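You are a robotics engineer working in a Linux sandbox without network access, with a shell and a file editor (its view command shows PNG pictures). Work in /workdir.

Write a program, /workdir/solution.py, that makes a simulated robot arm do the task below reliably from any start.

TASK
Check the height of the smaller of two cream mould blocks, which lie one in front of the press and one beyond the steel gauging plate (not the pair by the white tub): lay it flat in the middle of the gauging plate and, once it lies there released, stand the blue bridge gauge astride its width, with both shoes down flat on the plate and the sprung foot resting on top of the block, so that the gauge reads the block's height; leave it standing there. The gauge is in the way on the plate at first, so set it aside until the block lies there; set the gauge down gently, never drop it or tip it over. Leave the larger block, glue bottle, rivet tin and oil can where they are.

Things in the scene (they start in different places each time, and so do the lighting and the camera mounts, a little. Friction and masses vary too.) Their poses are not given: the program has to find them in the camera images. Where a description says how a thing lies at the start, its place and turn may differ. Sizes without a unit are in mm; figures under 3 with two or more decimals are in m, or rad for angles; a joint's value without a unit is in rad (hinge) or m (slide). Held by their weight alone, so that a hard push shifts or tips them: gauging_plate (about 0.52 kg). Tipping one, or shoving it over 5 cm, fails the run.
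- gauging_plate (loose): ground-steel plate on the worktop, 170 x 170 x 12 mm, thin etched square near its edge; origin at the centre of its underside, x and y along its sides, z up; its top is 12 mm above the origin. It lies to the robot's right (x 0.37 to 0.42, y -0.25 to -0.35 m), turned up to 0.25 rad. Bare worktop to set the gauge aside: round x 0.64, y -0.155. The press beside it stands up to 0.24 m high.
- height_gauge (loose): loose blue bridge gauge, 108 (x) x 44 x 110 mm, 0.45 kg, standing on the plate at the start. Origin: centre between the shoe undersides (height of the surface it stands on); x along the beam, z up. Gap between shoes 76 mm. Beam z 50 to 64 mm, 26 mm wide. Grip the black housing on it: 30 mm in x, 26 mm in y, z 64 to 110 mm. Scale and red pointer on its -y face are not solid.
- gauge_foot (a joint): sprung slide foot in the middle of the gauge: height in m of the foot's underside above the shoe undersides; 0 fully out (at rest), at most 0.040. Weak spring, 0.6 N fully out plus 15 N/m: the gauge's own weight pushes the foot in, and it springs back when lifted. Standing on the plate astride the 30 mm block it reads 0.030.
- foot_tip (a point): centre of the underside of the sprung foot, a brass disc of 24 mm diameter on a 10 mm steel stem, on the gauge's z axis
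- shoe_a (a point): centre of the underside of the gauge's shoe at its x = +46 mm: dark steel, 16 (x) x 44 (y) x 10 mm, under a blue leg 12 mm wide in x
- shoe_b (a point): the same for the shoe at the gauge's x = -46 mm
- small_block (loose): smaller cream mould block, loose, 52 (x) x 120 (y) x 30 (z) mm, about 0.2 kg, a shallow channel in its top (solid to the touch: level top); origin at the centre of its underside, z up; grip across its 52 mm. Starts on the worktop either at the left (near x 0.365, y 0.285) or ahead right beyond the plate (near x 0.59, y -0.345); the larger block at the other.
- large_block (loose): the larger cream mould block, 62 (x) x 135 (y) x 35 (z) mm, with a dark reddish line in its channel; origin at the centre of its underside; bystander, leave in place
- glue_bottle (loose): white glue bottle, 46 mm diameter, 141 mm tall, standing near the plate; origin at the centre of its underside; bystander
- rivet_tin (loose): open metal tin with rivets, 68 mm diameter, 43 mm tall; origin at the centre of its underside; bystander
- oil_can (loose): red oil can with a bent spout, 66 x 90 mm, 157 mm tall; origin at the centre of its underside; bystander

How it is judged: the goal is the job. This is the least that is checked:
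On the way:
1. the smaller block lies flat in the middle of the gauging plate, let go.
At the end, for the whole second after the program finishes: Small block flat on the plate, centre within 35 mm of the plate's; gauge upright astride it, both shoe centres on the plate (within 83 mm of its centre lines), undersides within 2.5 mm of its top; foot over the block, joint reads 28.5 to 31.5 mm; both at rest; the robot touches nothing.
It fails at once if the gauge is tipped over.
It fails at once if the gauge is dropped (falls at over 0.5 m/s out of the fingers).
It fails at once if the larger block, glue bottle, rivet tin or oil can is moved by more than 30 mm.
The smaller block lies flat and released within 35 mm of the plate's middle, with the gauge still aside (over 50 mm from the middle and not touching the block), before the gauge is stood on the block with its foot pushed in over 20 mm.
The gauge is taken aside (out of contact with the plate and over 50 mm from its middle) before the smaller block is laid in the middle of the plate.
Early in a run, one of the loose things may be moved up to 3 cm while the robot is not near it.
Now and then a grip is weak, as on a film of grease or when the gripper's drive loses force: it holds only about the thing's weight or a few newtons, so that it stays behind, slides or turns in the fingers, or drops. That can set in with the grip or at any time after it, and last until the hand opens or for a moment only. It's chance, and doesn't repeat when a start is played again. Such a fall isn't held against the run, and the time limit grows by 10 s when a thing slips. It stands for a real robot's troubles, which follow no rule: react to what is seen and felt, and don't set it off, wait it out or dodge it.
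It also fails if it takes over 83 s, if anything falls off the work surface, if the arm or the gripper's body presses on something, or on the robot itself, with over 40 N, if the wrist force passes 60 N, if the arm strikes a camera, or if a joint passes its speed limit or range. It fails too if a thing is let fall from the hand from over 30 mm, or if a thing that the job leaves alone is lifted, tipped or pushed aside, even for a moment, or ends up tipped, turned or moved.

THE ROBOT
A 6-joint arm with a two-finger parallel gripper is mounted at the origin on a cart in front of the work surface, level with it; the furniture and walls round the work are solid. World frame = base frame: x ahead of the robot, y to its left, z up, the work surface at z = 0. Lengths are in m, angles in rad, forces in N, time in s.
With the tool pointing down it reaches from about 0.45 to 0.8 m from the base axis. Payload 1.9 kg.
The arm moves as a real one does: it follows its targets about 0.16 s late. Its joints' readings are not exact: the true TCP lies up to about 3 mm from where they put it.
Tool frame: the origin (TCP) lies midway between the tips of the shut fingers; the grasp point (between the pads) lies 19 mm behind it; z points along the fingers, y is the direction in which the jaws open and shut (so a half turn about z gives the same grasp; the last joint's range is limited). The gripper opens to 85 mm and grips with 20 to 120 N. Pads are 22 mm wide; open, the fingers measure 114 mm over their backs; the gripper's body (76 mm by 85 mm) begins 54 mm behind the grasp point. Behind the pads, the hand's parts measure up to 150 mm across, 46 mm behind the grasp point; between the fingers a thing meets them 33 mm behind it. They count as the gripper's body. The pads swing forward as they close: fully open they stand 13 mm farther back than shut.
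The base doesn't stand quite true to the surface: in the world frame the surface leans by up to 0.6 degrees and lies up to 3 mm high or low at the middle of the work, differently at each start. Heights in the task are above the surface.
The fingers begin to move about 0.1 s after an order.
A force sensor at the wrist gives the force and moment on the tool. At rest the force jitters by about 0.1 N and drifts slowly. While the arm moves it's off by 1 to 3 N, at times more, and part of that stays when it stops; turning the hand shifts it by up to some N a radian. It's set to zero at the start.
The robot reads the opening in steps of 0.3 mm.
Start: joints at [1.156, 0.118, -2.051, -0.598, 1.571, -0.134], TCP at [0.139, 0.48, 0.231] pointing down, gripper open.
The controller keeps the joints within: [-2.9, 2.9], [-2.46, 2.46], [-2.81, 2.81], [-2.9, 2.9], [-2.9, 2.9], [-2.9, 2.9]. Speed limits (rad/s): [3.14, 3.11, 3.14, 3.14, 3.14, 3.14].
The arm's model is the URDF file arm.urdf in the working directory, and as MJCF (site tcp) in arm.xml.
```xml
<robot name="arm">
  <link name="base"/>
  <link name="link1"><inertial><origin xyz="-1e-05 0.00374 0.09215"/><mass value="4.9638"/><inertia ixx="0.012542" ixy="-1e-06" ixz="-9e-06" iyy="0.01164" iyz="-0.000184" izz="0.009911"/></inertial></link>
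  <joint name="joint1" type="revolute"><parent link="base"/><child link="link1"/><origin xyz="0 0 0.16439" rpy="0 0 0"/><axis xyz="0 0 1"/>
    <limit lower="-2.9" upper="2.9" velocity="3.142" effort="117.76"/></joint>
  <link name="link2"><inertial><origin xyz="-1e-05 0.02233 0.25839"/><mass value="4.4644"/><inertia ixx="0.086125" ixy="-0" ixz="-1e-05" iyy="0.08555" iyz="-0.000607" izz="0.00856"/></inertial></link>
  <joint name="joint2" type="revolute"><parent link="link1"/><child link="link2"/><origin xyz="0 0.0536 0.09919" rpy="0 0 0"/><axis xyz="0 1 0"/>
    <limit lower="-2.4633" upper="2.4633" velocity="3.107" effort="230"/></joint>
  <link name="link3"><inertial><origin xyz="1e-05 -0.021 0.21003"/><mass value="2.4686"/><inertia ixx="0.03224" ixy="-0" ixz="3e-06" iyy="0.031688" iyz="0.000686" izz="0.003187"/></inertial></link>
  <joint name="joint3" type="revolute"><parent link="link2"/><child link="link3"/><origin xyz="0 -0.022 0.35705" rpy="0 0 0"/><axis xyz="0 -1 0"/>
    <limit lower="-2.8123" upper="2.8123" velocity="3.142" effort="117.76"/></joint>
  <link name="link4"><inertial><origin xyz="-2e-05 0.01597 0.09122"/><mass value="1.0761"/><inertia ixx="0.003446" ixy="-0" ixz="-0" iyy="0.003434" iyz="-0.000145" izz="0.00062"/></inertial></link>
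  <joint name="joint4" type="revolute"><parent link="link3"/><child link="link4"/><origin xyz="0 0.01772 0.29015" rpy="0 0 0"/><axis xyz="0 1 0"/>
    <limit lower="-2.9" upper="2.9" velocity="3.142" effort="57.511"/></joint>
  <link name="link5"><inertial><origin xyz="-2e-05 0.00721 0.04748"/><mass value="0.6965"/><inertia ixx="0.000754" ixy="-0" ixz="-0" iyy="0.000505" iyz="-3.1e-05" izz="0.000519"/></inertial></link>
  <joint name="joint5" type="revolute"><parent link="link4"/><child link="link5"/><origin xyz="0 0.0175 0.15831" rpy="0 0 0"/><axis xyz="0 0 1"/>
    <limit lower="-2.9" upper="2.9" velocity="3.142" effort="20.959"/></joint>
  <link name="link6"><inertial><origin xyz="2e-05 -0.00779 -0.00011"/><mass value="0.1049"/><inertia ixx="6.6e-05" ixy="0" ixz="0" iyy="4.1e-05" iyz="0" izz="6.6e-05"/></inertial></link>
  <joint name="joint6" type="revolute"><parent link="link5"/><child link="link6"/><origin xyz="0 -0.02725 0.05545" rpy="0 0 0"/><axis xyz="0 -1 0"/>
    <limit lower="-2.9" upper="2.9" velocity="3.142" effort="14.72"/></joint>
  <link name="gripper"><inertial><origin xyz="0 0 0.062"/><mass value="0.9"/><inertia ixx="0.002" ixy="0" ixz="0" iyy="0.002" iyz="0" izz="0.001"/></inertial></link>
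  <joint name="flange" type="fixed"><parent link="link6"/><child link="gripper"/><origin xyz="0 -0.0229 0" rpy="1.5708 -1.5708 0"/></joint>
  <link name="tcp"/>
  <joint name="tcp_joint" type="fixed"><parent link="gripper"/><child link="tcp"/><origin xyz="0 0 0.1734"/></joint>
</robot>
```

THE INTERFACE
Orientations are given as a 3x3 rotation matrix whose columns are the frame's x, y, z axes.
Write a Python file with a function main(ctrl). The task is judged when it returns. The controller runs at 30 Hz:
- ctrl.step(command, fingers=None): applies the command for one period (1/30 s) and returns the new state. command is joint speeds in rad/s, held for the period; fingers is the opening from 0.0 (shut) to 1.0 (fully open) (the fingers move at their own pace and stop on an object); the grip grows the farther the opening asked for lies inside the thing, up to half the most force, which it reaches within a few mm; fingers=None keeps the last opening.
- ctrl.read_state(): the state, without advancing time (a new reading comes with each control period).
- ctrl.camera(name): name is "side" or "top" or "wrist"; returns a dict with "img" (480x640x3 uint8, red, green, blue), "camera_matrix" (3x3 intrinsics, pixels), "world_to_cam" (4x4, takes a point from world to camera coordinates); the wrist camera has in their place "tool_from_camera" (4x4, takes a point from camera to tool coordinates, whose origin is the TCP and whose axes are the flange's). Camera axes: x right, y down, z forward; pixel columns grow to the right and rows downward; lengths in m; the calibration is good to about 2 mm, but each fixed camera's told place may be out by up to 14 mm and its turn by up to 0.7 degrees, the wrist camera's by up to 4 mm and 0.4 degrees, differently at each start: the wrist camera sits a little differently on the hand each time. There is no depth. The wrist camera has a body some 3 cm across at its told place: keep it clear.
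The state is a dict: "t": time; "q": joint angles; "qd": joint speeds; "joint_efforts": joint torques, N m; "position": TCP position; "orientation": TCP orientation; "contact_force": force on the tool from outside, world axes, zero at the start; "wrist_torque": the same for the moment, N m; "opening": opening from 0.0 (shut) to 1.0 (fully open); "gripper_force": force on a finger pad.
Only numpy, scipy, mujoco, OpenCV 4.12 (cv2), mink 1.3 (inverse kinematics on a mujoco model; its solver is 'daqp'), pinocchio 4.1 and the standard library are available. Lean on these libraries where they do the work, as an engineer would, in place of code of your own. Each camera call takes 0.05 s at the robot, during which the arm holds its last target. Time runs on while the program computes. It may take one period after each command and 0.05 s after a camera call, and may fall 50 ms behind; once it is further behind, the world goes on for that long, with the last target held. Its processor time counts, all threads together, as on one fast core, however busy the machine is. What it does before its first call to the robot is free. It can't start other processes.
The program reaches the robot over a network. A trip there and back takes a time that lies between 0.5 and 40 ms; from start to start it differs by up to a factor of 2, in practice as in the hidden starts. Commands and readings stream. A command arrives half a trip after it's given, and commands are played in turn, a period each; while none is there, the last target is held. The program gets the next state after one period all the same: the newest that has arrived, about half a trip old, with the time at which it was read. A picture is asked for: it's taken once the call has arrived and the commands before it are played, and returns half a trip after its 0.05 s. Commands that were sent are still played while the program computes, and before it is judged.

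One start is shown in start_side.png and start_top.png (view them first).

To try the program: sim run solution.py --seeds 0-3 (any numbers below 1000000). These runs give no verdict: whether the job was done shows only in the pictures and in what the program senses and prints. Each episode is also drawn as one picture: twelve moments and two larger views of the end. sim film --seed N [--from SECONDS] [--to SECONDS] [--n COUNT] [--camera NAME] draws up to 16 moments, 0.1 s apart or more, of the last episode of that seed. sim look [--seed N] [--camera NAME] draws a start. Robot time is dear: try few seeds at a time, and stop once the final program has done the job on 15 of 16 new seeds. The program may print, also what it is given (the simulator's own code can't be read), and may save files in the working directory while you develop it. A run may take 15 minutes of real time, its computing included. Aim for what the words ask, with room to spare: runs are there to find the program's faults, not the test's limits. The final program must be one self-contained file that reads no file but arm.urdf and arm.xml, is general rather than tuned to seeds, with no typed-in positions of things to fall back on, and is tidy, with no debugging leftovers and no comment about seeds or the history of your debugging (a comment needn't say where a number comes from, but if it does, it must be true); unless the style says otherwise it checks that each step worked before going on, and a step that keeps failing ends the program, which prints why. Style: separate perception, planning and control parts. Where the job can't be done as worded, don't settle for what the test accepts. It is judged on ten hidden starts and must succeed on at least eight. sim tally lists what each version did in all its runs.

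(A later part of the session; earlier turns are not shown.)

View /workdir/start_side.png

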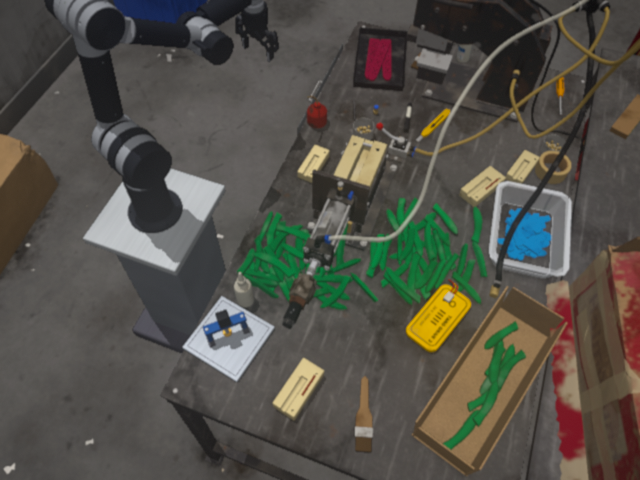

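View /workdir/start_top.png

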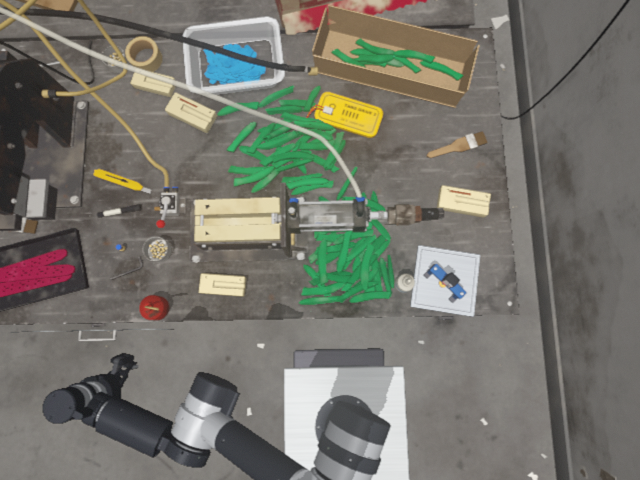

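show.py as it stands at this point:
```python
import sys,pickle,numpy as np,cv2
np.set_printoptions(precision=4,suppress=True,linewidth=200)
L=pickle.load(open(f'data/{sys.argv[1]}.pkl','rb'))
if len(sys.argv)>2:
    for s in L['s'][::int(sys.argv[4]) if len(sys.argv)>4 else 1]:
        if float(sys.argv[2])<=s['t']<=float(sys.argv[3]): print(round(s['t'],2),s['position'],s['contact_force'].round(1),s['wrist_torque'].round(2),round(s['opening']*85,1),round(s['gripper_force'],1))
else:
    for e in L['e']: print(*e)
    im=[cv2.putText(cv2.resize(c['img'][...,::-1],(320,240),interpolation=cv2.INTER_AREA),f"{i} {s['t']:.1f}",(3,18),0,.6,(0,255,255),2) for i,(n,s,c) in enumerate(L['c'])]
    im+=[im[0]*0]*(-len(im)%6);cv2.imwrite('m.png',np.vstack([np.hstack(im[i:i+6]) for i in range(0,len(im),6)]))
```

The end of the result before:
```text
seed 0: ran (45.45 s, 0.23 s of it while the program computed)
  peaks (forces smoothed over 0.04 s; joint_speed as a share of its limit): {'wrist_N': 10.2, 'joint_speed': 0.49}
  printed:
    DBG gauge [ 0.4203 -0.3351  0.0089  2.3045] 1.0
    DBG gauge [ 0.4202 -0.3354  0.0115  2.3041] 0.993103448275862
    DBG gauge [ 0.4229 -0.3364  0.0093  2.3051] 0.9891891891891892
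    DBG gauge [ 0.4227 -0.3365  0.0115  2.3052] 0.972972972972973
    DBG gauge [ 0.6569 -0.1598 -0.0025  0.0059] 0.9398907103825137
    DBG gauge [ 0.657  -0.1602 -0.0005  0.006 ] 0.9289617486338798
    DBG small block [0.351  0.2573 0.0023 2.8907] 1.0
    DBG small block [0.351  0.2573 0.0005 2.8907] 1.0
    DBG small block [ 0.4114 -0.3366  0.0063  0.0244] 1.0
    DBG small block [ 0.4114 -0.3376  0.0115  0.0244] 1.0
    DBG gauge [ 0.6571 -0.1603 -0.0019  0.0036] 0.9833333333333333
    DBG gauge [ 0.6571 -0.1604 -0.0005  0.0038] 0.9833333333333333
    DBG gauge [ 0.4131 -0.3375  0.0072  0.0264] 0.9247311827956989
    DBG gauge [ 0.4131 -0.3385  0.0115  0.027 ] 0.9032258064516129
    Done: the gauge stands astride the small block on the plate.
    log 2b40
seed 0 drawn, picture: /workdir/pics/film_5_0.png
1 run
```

```bash
cd /workdir; python show.py 2b40; python show.py 2b40 6 15.5 2
```

View /workdir/m.png

View /workdir/pics/film_5_0.png

```text
3.13 measure ('[ 0.4202 -0.3354  0.0115  2.3041]', array([ 0.4114, -0.2993,  0.2262]))
3.13 measure_plate ('[ 0.409 -0.336  0.     0.025]', array([ 0.4114, -0.2993,  0.2262]))
3.13 transfer ('Transfer(pick=array([ 0.4202, -0.3354,  0.0845, -2.4083]), place=array([ 0.655 , -0.16  ,  0.073 , -1.5708]), width=0.03, room=0.02)', array([ 0.4114, -0.2993,  0.2262]))
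4.52 measure ('[ 0.4227 -0.3365  0.0115  2.3052]', array([ 0.4495, -0.3095,  0.2257]))
4.52 transfer ('Transfer(pick=array([ 0.4227, -0.3365,  0.0845, -2.4072]), place=array([ 0.655 , -0.16  ,  0.073 , -1.5708]), width=0.03, room=0.02)', array([ 0.4495, -0.3095,  0.2257]))
4.52 pick None
5.38 lower_until ('False', array([ 0.423 , -0.3368,  0.0829]))
8.6 shifted ('False', array([ 0.4228, -0.3367,  0.0968]))
8.69 carry None
10.62 set_down None
10.76 shifted ('False', array([ 0.655 , -0.1621,  0.1438]))
11.64 lower_until ('True', array([ 0.6561, -0.1601,  0.073 ]))
13.21 let_go None
15.03 measure ('[ 0.657  -0.1602 -0.0005  0.006 ]', array([ 0.6559, -0.1601,  0.2247]))
16.52 measure_plate ('[ 0.409 -0.336  0.     0.025]', array([ 0.41  , -0.2954,  0.2253]))
16.52 transfer ('Transfer(pick=array([ 0.3534,  0.2779,  0.0041, -1.8292]), place=array([ 0.409 , -0.336 ,  0.016 , -1.5458]), width=0.052, room=0.02)', array([ 0.41  , -0.2954,  0.2253]))
18.83 measure ('[0.351  0.2573 0.0005 2.8907]', array([0.3643, 0.3158, 0.2261]))
18.83 transfer ('Transfer(pick=array([ 0.351 ,  0.2573,  0.0045, -1.8217]), place=array([ 0.409 , -0.336 ,  0.016 , -1.5458]), width=0.052, room=0.02)', array([0.3643, 0.3158, 0.2261]))
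18.83 pick None
20.1 lower_until ('False', array([0.3512, 0.2574, 0.0036]))
23.02 shifted ('False', array([0.3514, 0.2575, 0.0168]))
23.11 carry None
26.38 set_down None
27.41 shifted ('False', array([ 0.41  , -0.3365,  0.0781]))
28.23 lower_until ('True', array([ 0.4097, -0.3367,  0.014 ]))
29.9 let_go None
31.82 measure ('[ 0.4114 -0.3376  0.0115  0.0244]', array([ 0.4093, -0.3364,  0.2249]))
31.82 measure_plate ('[ 0.409 -0.336  0.     0.025]', array([ 0.4093, -0.3364,  0.2249]))
31.82 transfer ('Transfer(pick=array([ 0.657 , -0.1602,  0.0725, -1.5648]), place=array([ 0.4114, -0.3376,  0.085 , -1.5464]), width=0.03, room=0.02)', array([ 0.4093, -0.3364,  0.2249]))
33.41 measure ('[ 0.6571 -0.1604 -0.0005  0.0038]', array([ 0.6564, -0.1214,  0.2266]))
33.41 transfer ('Transfer(pick=array([ 0.6571, -0.1604,  0.0725, -1.567 ]), place=array([ 0.4114, -0.3376,  0.085 , -1.5464]), width=0.03, room=0.02)', array([ 0.6564, -0.1214,  0.2266]))
33.41 pick None
34.34 lower_until ('False', array([ 0.6574, -0.1606,  0.071 ]))
37.56 shifted ('False', array([ 0.6572, -0.1605,  0.0849]))
37.65 carry None
39.65 set_down None
39.78 shifted ('False', array([ 0.413 , -0.3385,  0.1444]))
40.6 lower_until ('True', array([ 0.412 , -0.3383,  0.0832]))
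42.27 let_go None
44.05 measure ('[ 0.4131 -0.3385  0.0115  0.027 ]', array([ 0.4118, -0.3382,  0.2249]))
6.05 [ 0.4229 -0.3367  0.1281] [-3.5 -6.5  0.1] [-0.22  0.12 -0.06] 56.1 0.0
6.12 [ 0.4229 -0.3367  0.1254] [-3.7 -6.4 -0.1] [-0.22  0.11 -0.06] 56.1 0.0
6.18 [ 0.4229 -0.3367  0.1227] [-3.6 -6.7  0.6] [-0.22  0.12 -0.04] 56.1 0.0
6.25 [ 0.4229 -0.3367  0.1201] [-4.  -6.9  0.1] [-0.22  0.12 -0.06] 56.1 0.0
6.32 [ 0.4229 -0.3368  0.1175] [-4.2 -7.   0.6] [-0.21  0.12 -0.06] 56.1 0.0
6.38 [ 0.4229 -0.3368  0.1148] [-3.4 -6.9  0.1] [-0.23  0.13 -0.07] 56.1 0.0
6.45 [ 0.4229 -0.3368  0.1122] [-3.5 -6.4 -0.2] [-0.21  0.12 -0.06] 56.1 0.0
6.52 [ 0.423  -0.3368  0.1095] [-4.4 -7.3 -0.4] [-0.22  0.12 -0.06] 56.1 0.0
6.58 [ 0.423  -0.3368  0.1069] [-4.  -7.  -0.1] [-0.23  0.11 -0.06] 56.1 0.0
6.65 [ 0.423  -0.3368  0.1042] [-2.9 -6.8 -0.2] [-0.22  0.12 -0.05] 56.1 0.0
6.72 [ 0.423  -0.3368  0.1015] [-2.9 -6.9  0.5] [-0.22  0.12 -0.05] 56.1 0.0
6.78 [ 0.423  -0.3368  0.0989] [-3.9 -7.  -0.2] [-0.22  0.13 -0.06] 56.1 0.0
6.85 [ 0.423  -0.3368  0.0962] [-2.8 -6.7  0.5] [-0.22  0.12 -0.06] 56.1 0.0
6.92 [ 0.423  -0.3368  0.0935] [-4.3 -6.5  0.7] [-0.22  0.12 -0.05] 56.1 0.0
6.98 [ 0.423  -0.3368  0.0909] [-3.4 -6.5  0.3] [-0.21  0.12 -0.07] 56.1 0.0
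7.05 [ 0.423  -0.3368  0.0882] [-3.5 -7.1  0.4] [-0.23  0.12 -0.07] 56.1 0.0
7.12 [ 0.423  -0.3368  0.0855] [-3.8 -6.   0.5] [-0.21  0.12 -0.06] 56.1 0.0
7.18 [ 0.423  -0.3368  0.0829] [-3.7 -6.2  0.5] [-0.22  0.11 -0.06] 56.1 0.0
7.25 [ 0.4227 -0.3365  0.081 ] [-3.5 -6.2 -2.1] [-0.2   0.12 -0.06] 56.1 0.0
7.32 [ 0.4228 -0.3366  0.0815] [-3.  -6.7  0.2] [-0.24  0.09 -0.05] 56.1 0.0
7.38 [ 0.4226 -0.3365  0.0823] [-3.4 -6.7  0. ] [-0.23  0.11 -0.07] 56.1 0.0
7.45 [ 0.4225 -0.3363  0.0831] [-3.4 -6.5 -0.4] [-0.24  0.11 -0.06] 52.6 0.0
7.52 [ 0.4225 -0.3363  0.0836] [-3.1 -6.6 -0.2] [-0.23  0.1  -0.06] 43.0 0.0
7.58 [ 0.4225 -0.3363  0.0839] [-2.9 -6.5 -0.3] [-0.21  0.1  -0.06] 32.8 0.0
7.65 [ 0.4225 -0.3363  0.0843] [-3.  -7.  -1.6] [-0.19  0.11 -0.05] 29.3 59.5
7.72 [ 0.4225 -0.3363  0.0843] [-2.2 -7.2  0.3] [-0.23  0.09 -0.05] 29.3 59.7
7.83 [ 0.4224 -0.3362  0.0843] [-2.3 -7.2  0.1] [-0.23  0.07 -0.04] 29.3 59.6
7.9 [ 0.4224 -0.3362  0.0843] [-2.4 -7.1 -0.5] [-0.24  0.07 -0.05] 29.3 59.6
7.97 [ 0.4222 -0.336   0.0842] [-3.  -6.8 -4.2] [-0.23  0.08 -0.05] 29.3 59.3
8.03 [ 0.4218 -0.3356  0.0845] [-3.5 -6.6 -6.3] [-0.18  0.09 -0.06] 29.3 59.5
8.1 [ 0.4218 -0.3356  0.0865] [-3.4 -6.3 -5.6] [-0.18  0.1  -0.06] 29.3 59.5
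8.17 [ 0.4222 -0.336   0.0899] [-4.4 -6.7 -5.3] [-0.21  0.09 -0.05] 29.3 59.5
8.23 [ 0.4227 -0.3365  0.0935] [-3.7 -6.6 -4.4] [-0.22  0.1  -0.05] 29.3 59.5
8.3 [ 0.423  -0.3369  0.096 ] [-3.1 -6.9 -4.7] [-0.2   0.1  -0.06] 29.3 59.5
8.37 [ 0.4231 -0.3369  0.097 ] [-3.6 -7.2 -5. ] [-0.21  0.09 -0.06] 29.3 59.5
8.43 [ 0.423  -0.3368  0.097 ] [-3.8 -6.9 -5.2] [-0.19  0.1  -0.07] 29.3 59.5
8.5 [ 0.4229 -0.3367  0.0969] [-3.4 -6.6 -5.4] [-0.2   0.1  -0.06] 29.3 59.5
8.57 [ 0.4228 -0.3367  0.0968] [-3.4 -6.6 -5.4] [-0.2   0.1  -0.06] 29.3 59.5
8.69 [ 0.4228 -0.3367  0.0968] [-3.5 -6.6 -5.3] [-0.2   0.11 -0.05] 29.3 59.5
8.76 [ 0.4228 -0.3367  0.0968] [-3.4 -6.6 -5.3] [-0.2   0.09 -0.06] 29.3 59.5
8.82 [ 0.4228 -0.3367  0.0968] [-3.5 -6.6 -5.8] [-0.19  0.1  -0.05] 29.3 59.5
8.89 [ 0.4227 -0.3365  0.0974] [-3.6 -7.  -6.2] [-0.2   0.09 -0.07] 29.3 59.5
8.96 [ 0.4224 -0.3362  0.1001] [-4.  -7.6 -6.9] [-0.2   0.11 -0.06] 29.3 59.5
9.03 [ 0.4223 -0.3362  0.1066] [-4.  -6.7 -5.7] [-0.15  0.15 -0.06] 29.3 59.5
9.09 [ 0.4237 -0.3375  0.1168] [-5.5 -7.3 -5.1] [-0.12  0.21 -0.06] 29.3 59.5
9.16 [ 0.4285 -0.3403  0.1282] [-4.6 -6.6 -4.3] [-0.19  0.31 -0.08] 29.3 59.5
9.22 [ 0.4381 -0.3434  0.1376] [-5.6 -7.  -7.4] [-0.17  0.3  -0.06] 29.3 59.5
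9.29 [ 0.4521 -0.3463  0.1447] [-3.7 -7.4 -4.8] [-0.23  0.22 -0.06] 29.3 59.5
9.36 [ 0.4686 -0.3484  0.1479] [-3.3 -6.3 -4. ] [-0.23  0.15 -0.07] 29.3 59.5
9.43 [ 0.4861 -0.3493  0.1483] [-3.  -6.4 -2.6] [-0.23  0.14 -0.06] 29.3 59.5
9.49 [ 0.5042 -0.3496  0.1479] [-5.1 -6.7 -4.2] [-0.2   0.11 -0.06] 29.3 59.5
9.56 [ 0.5226 -0.3496  0.1476] [-1.9 -7.6 -6. ] [-0.21  0.1  -0.06] 29.3 59.5
9.62 [ 0.5412 -0.3497  0.1476] [ 0.1 -7.4 -4.4] [-0.19  0.09 -0.07] 29.3 59.5
9.69 [ 0.5599 -0.3497  0.1477] [-1.6 -8.  -5.3] [-0.23  0.06 -0.06] 29.3 59.5
9.76 [ 0.578  -0.3491  0.1478] [-0.8 -7.9 -5. ] [-0.28  0.01 -0.06] 29.3 59.5
9.82 [ 0.5943 -0.3464  0.1479] [-0.2 -8.4 -5.6] [-0.37 -0.06 -0.08] 29.3 59.5
9.89 [ 0.6075 -0.3398  0.1477] [-2.4 -8.9 -5.9] [-0.42 -0.08 -0.07] 29.3 59.5
9.96 [ 0.6169 -0.3287  0.1473] [-2.6 -8.5 -6.9] [-0.4  -0.05 -0.08] 29.3 59.5
10.03 [ 0.6238 -0.314   0.1468] [-1.1 -5.8 -7.5] [-0.34 -0.05 -0.06] 29.3 59.5
10.09 [ 0.6284 -0.2967  0.1452] [-0.2 -8.  -5.9] [-0.26  0.02 -0.07] 29.3 59.6
10.16 [ 0.6323 -0.2786  0.1445] [-2.5 -5.7 -7.8] [-0.24  0.04 -0.07] 29.3 59.6
10.22 [ 0.6362 -0.2604  0.1446] [-4.  -5.9 -4.8] [-0.24  0.03 -0.07] 29.3 59.6
10.29 [ 0.64   -0.2421  0.1449] [-1.3 -8.4 -4.6] [-0.22  0.03 -0.07] 29.3 59.6
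10.36 [ 0.6437 -0.2239  0.145 ] [-0.8 -9.  -6. ] [-0.22  0.02 -0.07] 29.3 59.6
10.43 [ 0.6471 -0.2061  0.1451] [-0.3 -6.8 -5.1] [-0.16 -0.   -0.08] 29.3 59.6
10.49 [ 0.6502 -0.1903  0.1451] [ 0.4 -7.8 -5.3] [-0.08 -0.01 -0.08] 29.3 59.6
10.56 [ 0.6526 -0.1779  0.145 ] [ 0.7 -6.5 -5.2] [-0.05 -0.02 -0.06] 29.3 59.6
10.62 [ 0.6542 -0.1695  0.1448] [ 0.8 -7.2 -5.1] [-0.07 -0.03 -0.08] 29.3 59.6
10.69 [ 0.6548 -0.165   0.1444] [ 0.6 -7.1 -4.5] [-0.11 -0.01 -0.07] 29.3 59.6
10.76 [ 0.655 -0.163  0.144] [-1.  -7.7 -4.8] [-0.17  0.03 -0.07] 29.3 59.6
10.88 [ 0.655  -0.1619  0.1437] [-0.7 -7.7 -5.2] [-0.21  0.02 -0.07] 29.3 59.6
10.94 [ 0.6551 -0.1616  0.1437] [-0.4 -7.8 -5.5] [-0.22  0.02 -0.08] 29.3 59.6
11.01 [ 0.6552 -0.1613  0.1436] [-0.4 -7.7 -5.6] [-0.23  0.02 -0.08] 29.3 59.6
11.07 [ 0.6554 -0.161   0.1438] [-0.7 -7.6 -6. ] [-0.2   0.05 -0.08] 29.3 59.6
11.14 [ 0.6561 -0.161   0.1434] [-1.3 -7.7 -3.9] [-0.23  0.04 -0.08] 29.3 59.6
11.21 [ 0.6566 -0.1609  0.1395] [-0.8 -6.6 -4.6] [-0.23 -0.01 -0.08] 29.3 59.6
11.28 [ 0.6564 -0.1607  0.1315] [-1.2 -7.6 -3.8] [-0.24  0.02 -0.09] 29.3 59.6
11.34 [ 0.6558 -0.1604  0.1214] [-1.  -7.4 -5.7] [-0.2   0.03 -0.08] 29.3 59.6
11.41 [ 0.6554 -0.1602  0.1114] [ 0.2 -9.1 -7.3] [-0.22  0.03 -0.07] 29.3 59.6
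11.47 [ 0.6552 -0.1602  0.1023] [-0.2 -7.8 -8. ] [-0.22  0.02 -0.07] 29.3 59.6
11.54 [ 0.655  -0.1601  0.0945] [-0.3 -8.6 -7.2] [-0.22  0.01 -0.08] 29.3 59.6
11.61 [ 0.6548 -0.1601  0.0886] [-1.1 -8.1 -6. ] [-0.23  0.03 -0.07] 29.3 59.6
11.68 [ 0.6548 -0.16    0.0853] [-0.6 -8.2 -5.7] [-0.23  0.02 -0.08] 29.3 59.6
11.74 [ 0.6551 -0.1601  0.0843] [-0.1 -8.3 -5.7] [-0.23  0.01 -0.08] 29.3 59.6
11.81 [ 0.6554 -0.1602  0.0843] [-0.3 -7.8 -5.3] [-0.23  0.01 -0.08] 29.3 59.6
11.88 [ 0.6556 -0.1603  0.0845] [-0.4 -7.8 -5.6] [-0.21  0.03 -0.08] 29.3 59.6
11.94 [ 0.6556 -0.1603  0.0846] [-0.  -7.5 -5.5] [-0.23  0.01 -0.08] 29.3 59.6
12.01 [ 0.6556 -0.1603  0.0845] [-0.1 -7.9 -5.6] [-0.23  0.02 -0.08] 29.3 59.6
12.07 [ 0.6557 -0.1603  0.0842] [-0.1 -7.5 -5.5] [-0.21  0.01 -0.07] 29.3 59.6
12.14 [ 0.6556 -0.1603  0.0834] [-0.  -7.8 -5.5] [-0.23  0.02 -0.07] 29.3 59.6
12.21 [ 0.6554 -0.1603  0.0824] [-0.4 -7.9 -5.2] [-0.21  0.02 -0.07] 29.3 59.6
12.28 [ 0.6553 -0.1602  0.0814] [-0.8 -7.  -5.5] [-0.21  0.04 -0.07] 29.3 59.6
12.34 [ 0.6553 -0.1602  0.0805] [-0.6 -7.1 -5.1] [-0.21  0.03 -0.07] 29.3 59.6
12.41 [ 0.6553 -0.1602  0.0797] [-1.  -7.3 -5.4] [-0.22  0.03 -0.08] 29.3 59.6
12.47 [ 0.6553 -0.1601  0.0789] [-0.7 -7.3 -5. ] [-0.22  0.01 -0.07] 29.3 59.6
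12.54 [ 0.6554 -0.1599  0.0781] [-0.3 -7.2 -5.2] [-0.21  0.01 -0.07] 29.3 59.6
12.61 [ 0.6554 -0.1599  0.0773] [-0.5 -7.  -5.2] [-0.22  0.01 -0.06] 29.3 59.6
12.68 [ 0.6554 -0.1599  0.0766] [-0.5 -7.7 -5.5] [-0.22  0.02 -0.07] 29.3 59.6
12.74 [ 0.6554 -0.1599  0.0758] [-0.4 -7.6 -5. ] [-0.21  0.01 -0.08] 29.3 59.6
12.81 [ 0.6554 -0.1599  0.075 ] [-0.3 -7.2 -5.3] [-0.22  0.01 -0.07] 29.3 59.6
12.88 [ 0.6554 -0.1599  0.0742] [-0.5 -7.6 -5.2] [-0.23  0.01 -0.07] 29.3 59.6
12.94 [ 0.6554 -0.1599  0.0734] [-0.4 -7.9 -5.3] [-0.22  0.01 -0.06] 29.3 59.6
13.01 [ 0.6557 -0.16    0.073 ] [-1.2 -7.7  0.7] [-0.05  0.33 -0.07] 29.3 60.2
13.07 [ 0.6561 -0.1601  0.073 ] [-2.6 -7.   6.3] [ 0.05  0.99 -0.06] 29.3 60.9
13.14 [ 0.6562 -0.1602  0.073 ] [-3.3 -6.9  8.6] [ 0.08  1.17 -0.06] 29.3 61.1
13.21 [ 0.6562 -0.1602  0.073 ] [-3.3 -6.9  8.5] [ 0.08  1.18 -0.07] 29.3 61.1
13.28 [ 0.6562 -0.1602  0.073 ] [-3.3 -6.9  8.4] [ 0.08  1.17 -0.07] 29.3 61.1
13.34 [ 0.6561 -0.1601  0.0727] [-0.7 -7.5 -0.5] [-0.25  0.05 -0.07] 32.8 0.0
13.41 [ 0.6557 -0.16    0.0725] [-0.5 -7.5  0.4] [-0.25  0.03 -0.07] 42.4 0.0
13.47 [ 0.6555 -0.1599  0.0722] [-1.  -7.4  0.1] [-0.25  0.03 -0.07] 52.3 0.0
13.54 [ 0.6557 -0.16    0.0724] [-0.8 -7.1 -0. ] [-0.25  0.03 -0.08] 55.8 0.0
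13.61 [ 0.6559 -0.16    0.0726] [-0.6 -7.4  0. ] [-0.25  0.01 -0.08] 56.1 0.0
13.68 [ 0.6559 -0.1601  0.0726] [-0.6 -7.6  0. ] [-0.26  0.03 -0.07] 56.1 0.0
13.74 [ 0.656  -0.1601  0.0727] [-0.5 -7.7 -0. ] [-0.26  0.02 -0.07] 56.1 0.0
13.81 [ 0.656  -0.1601  0.0727] [-0.7 -7.7  0. ] [-0.24  0.02 -0.07] 56.1 0.0
13.88 [ 0.6558 -0.16    0.0726] [-0.8 -7.4 -0.3] [-0.24  0.   -0.07] 56.1 0.0
13.94 [ 0.6554 -0.1599  0.0737] [-1.4 -7.7 -0.9] [-0.26  0.04 -0.07] 56.1 0.0
14.01 [ 0.655  -0.1597  0.0784] [-0.8 -7.9 -0.4] [-0.26  0.01 -0.08] 56.1 0.0
14.07 [ 0.6549 -0.1597  0.0882] [ 0.  -6.7  0.6] [-0.27  0.02 -0.07] 56.1 0.0
14.14 [ 0.6553 -0.1598  0.1025] [-0.4 -6.4 -1.1] [-0.25  0.02 -0.07] 56.1 0.0
14.21 [ 0.6558 -0.16    0.1198] [ 0.6 -7.4  0.1] [-0.26  0.02 -0.07] 56.1 0.0
14.28 [ 0.6562 -0.1602  0.1384] [-0.3 -8.7 -0.4] [-0.26  0.01 -0.07] 56.1 0.0
14.34 [ 0.6565 -0.1602  0.1573] [-0.3 -7.4  0.5] [-0.25  0.   -0.08] 56.1 0.0
14.41 [ 0.6566 -0.1603  0.1759] [ 1.2 -8.5 -0.1] [-0.24  0.02 -0.08] 56.1 0.0
14.47 [ 0.6568 -0.1604  0.1934] [-0.5 -7.4  0.9] [-0.25  0.02 -0.08] 56.1 0.0
14.54 [ 0.6571 -0.1605  0.2082] [-0.2 -8.   0.7] [-0.26  0.03 -0.08] 56.1 0.0
14.61 [ 0.6573 -0.1605  0.2186] [-0.2 -8.2  1.6] [-0.27  0.   -0.08] 56.1 0.0
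14.68 [ 0.6572 -0.1605  0.2239] [-0.3 -7.4  0.7] [-0.26  0.01 -0.07] 56.1 0.0
14.74 [ 0.6566 -0.1603  0.2251] [-0.6 -7.8  0.2] [-0.26  0.01 -0.07] 56.1 0.0
14.81 [ 0.656  -0.1601  0.2246] [-0.3 -7.3  0.3] [-0.27  0.02 -0.07] 64.0 0.0
14.88 [ 0.6558 -0.16    0.2244] [-0.4 -7.8 -0.2] [-0.27  0.   -0.07] 73.4 0.0
14.94 [ 0.6558 -0.16    0.2245] [-0.5 -7.9 -0.1] [-0.26  0.01 -0.07] 82.1 0.0
15.07 [ 0.656  -0.1601  0.2248] [-0.5 -7.6  0. ] [-0.26  0.02 -0.07] 85.1 0.0
15.13 [ 0.656  -0.1601  0.2248] [-0.7 -7.6 -0.2] [-0.26  0.02 -0.07] 85.1 0.0
15.2 [ 0.656  -0.1601  0.2255] [-0.1 -8.  -0.4] [-0.27 -0.   -0.08] 85.1 0.0
15.27 [ 0.6543 -0.1598  0.2265] [ 0.7 -6.9 -0.1] [-0.21 -0.06 -0.08] 85.1 0.0
15.33 [ 0.6478 -0.1619  0.2263] [ 0.  -6.4 -1.4] [-0.18 -0.07 -0.06] 85.1 0.0
15.4 [ 0.6355 -0.1675  0.2258] [ 1.2 -7.5  1.1] [-0.22 -0.07 -0.07] 85.1 0.0
15.47 [ 0.6178 -0.1762  0.2257] [ 0.4 -7.1 -0.3] [-0.22 -0.04 -0.06] 85.1 0.0
```

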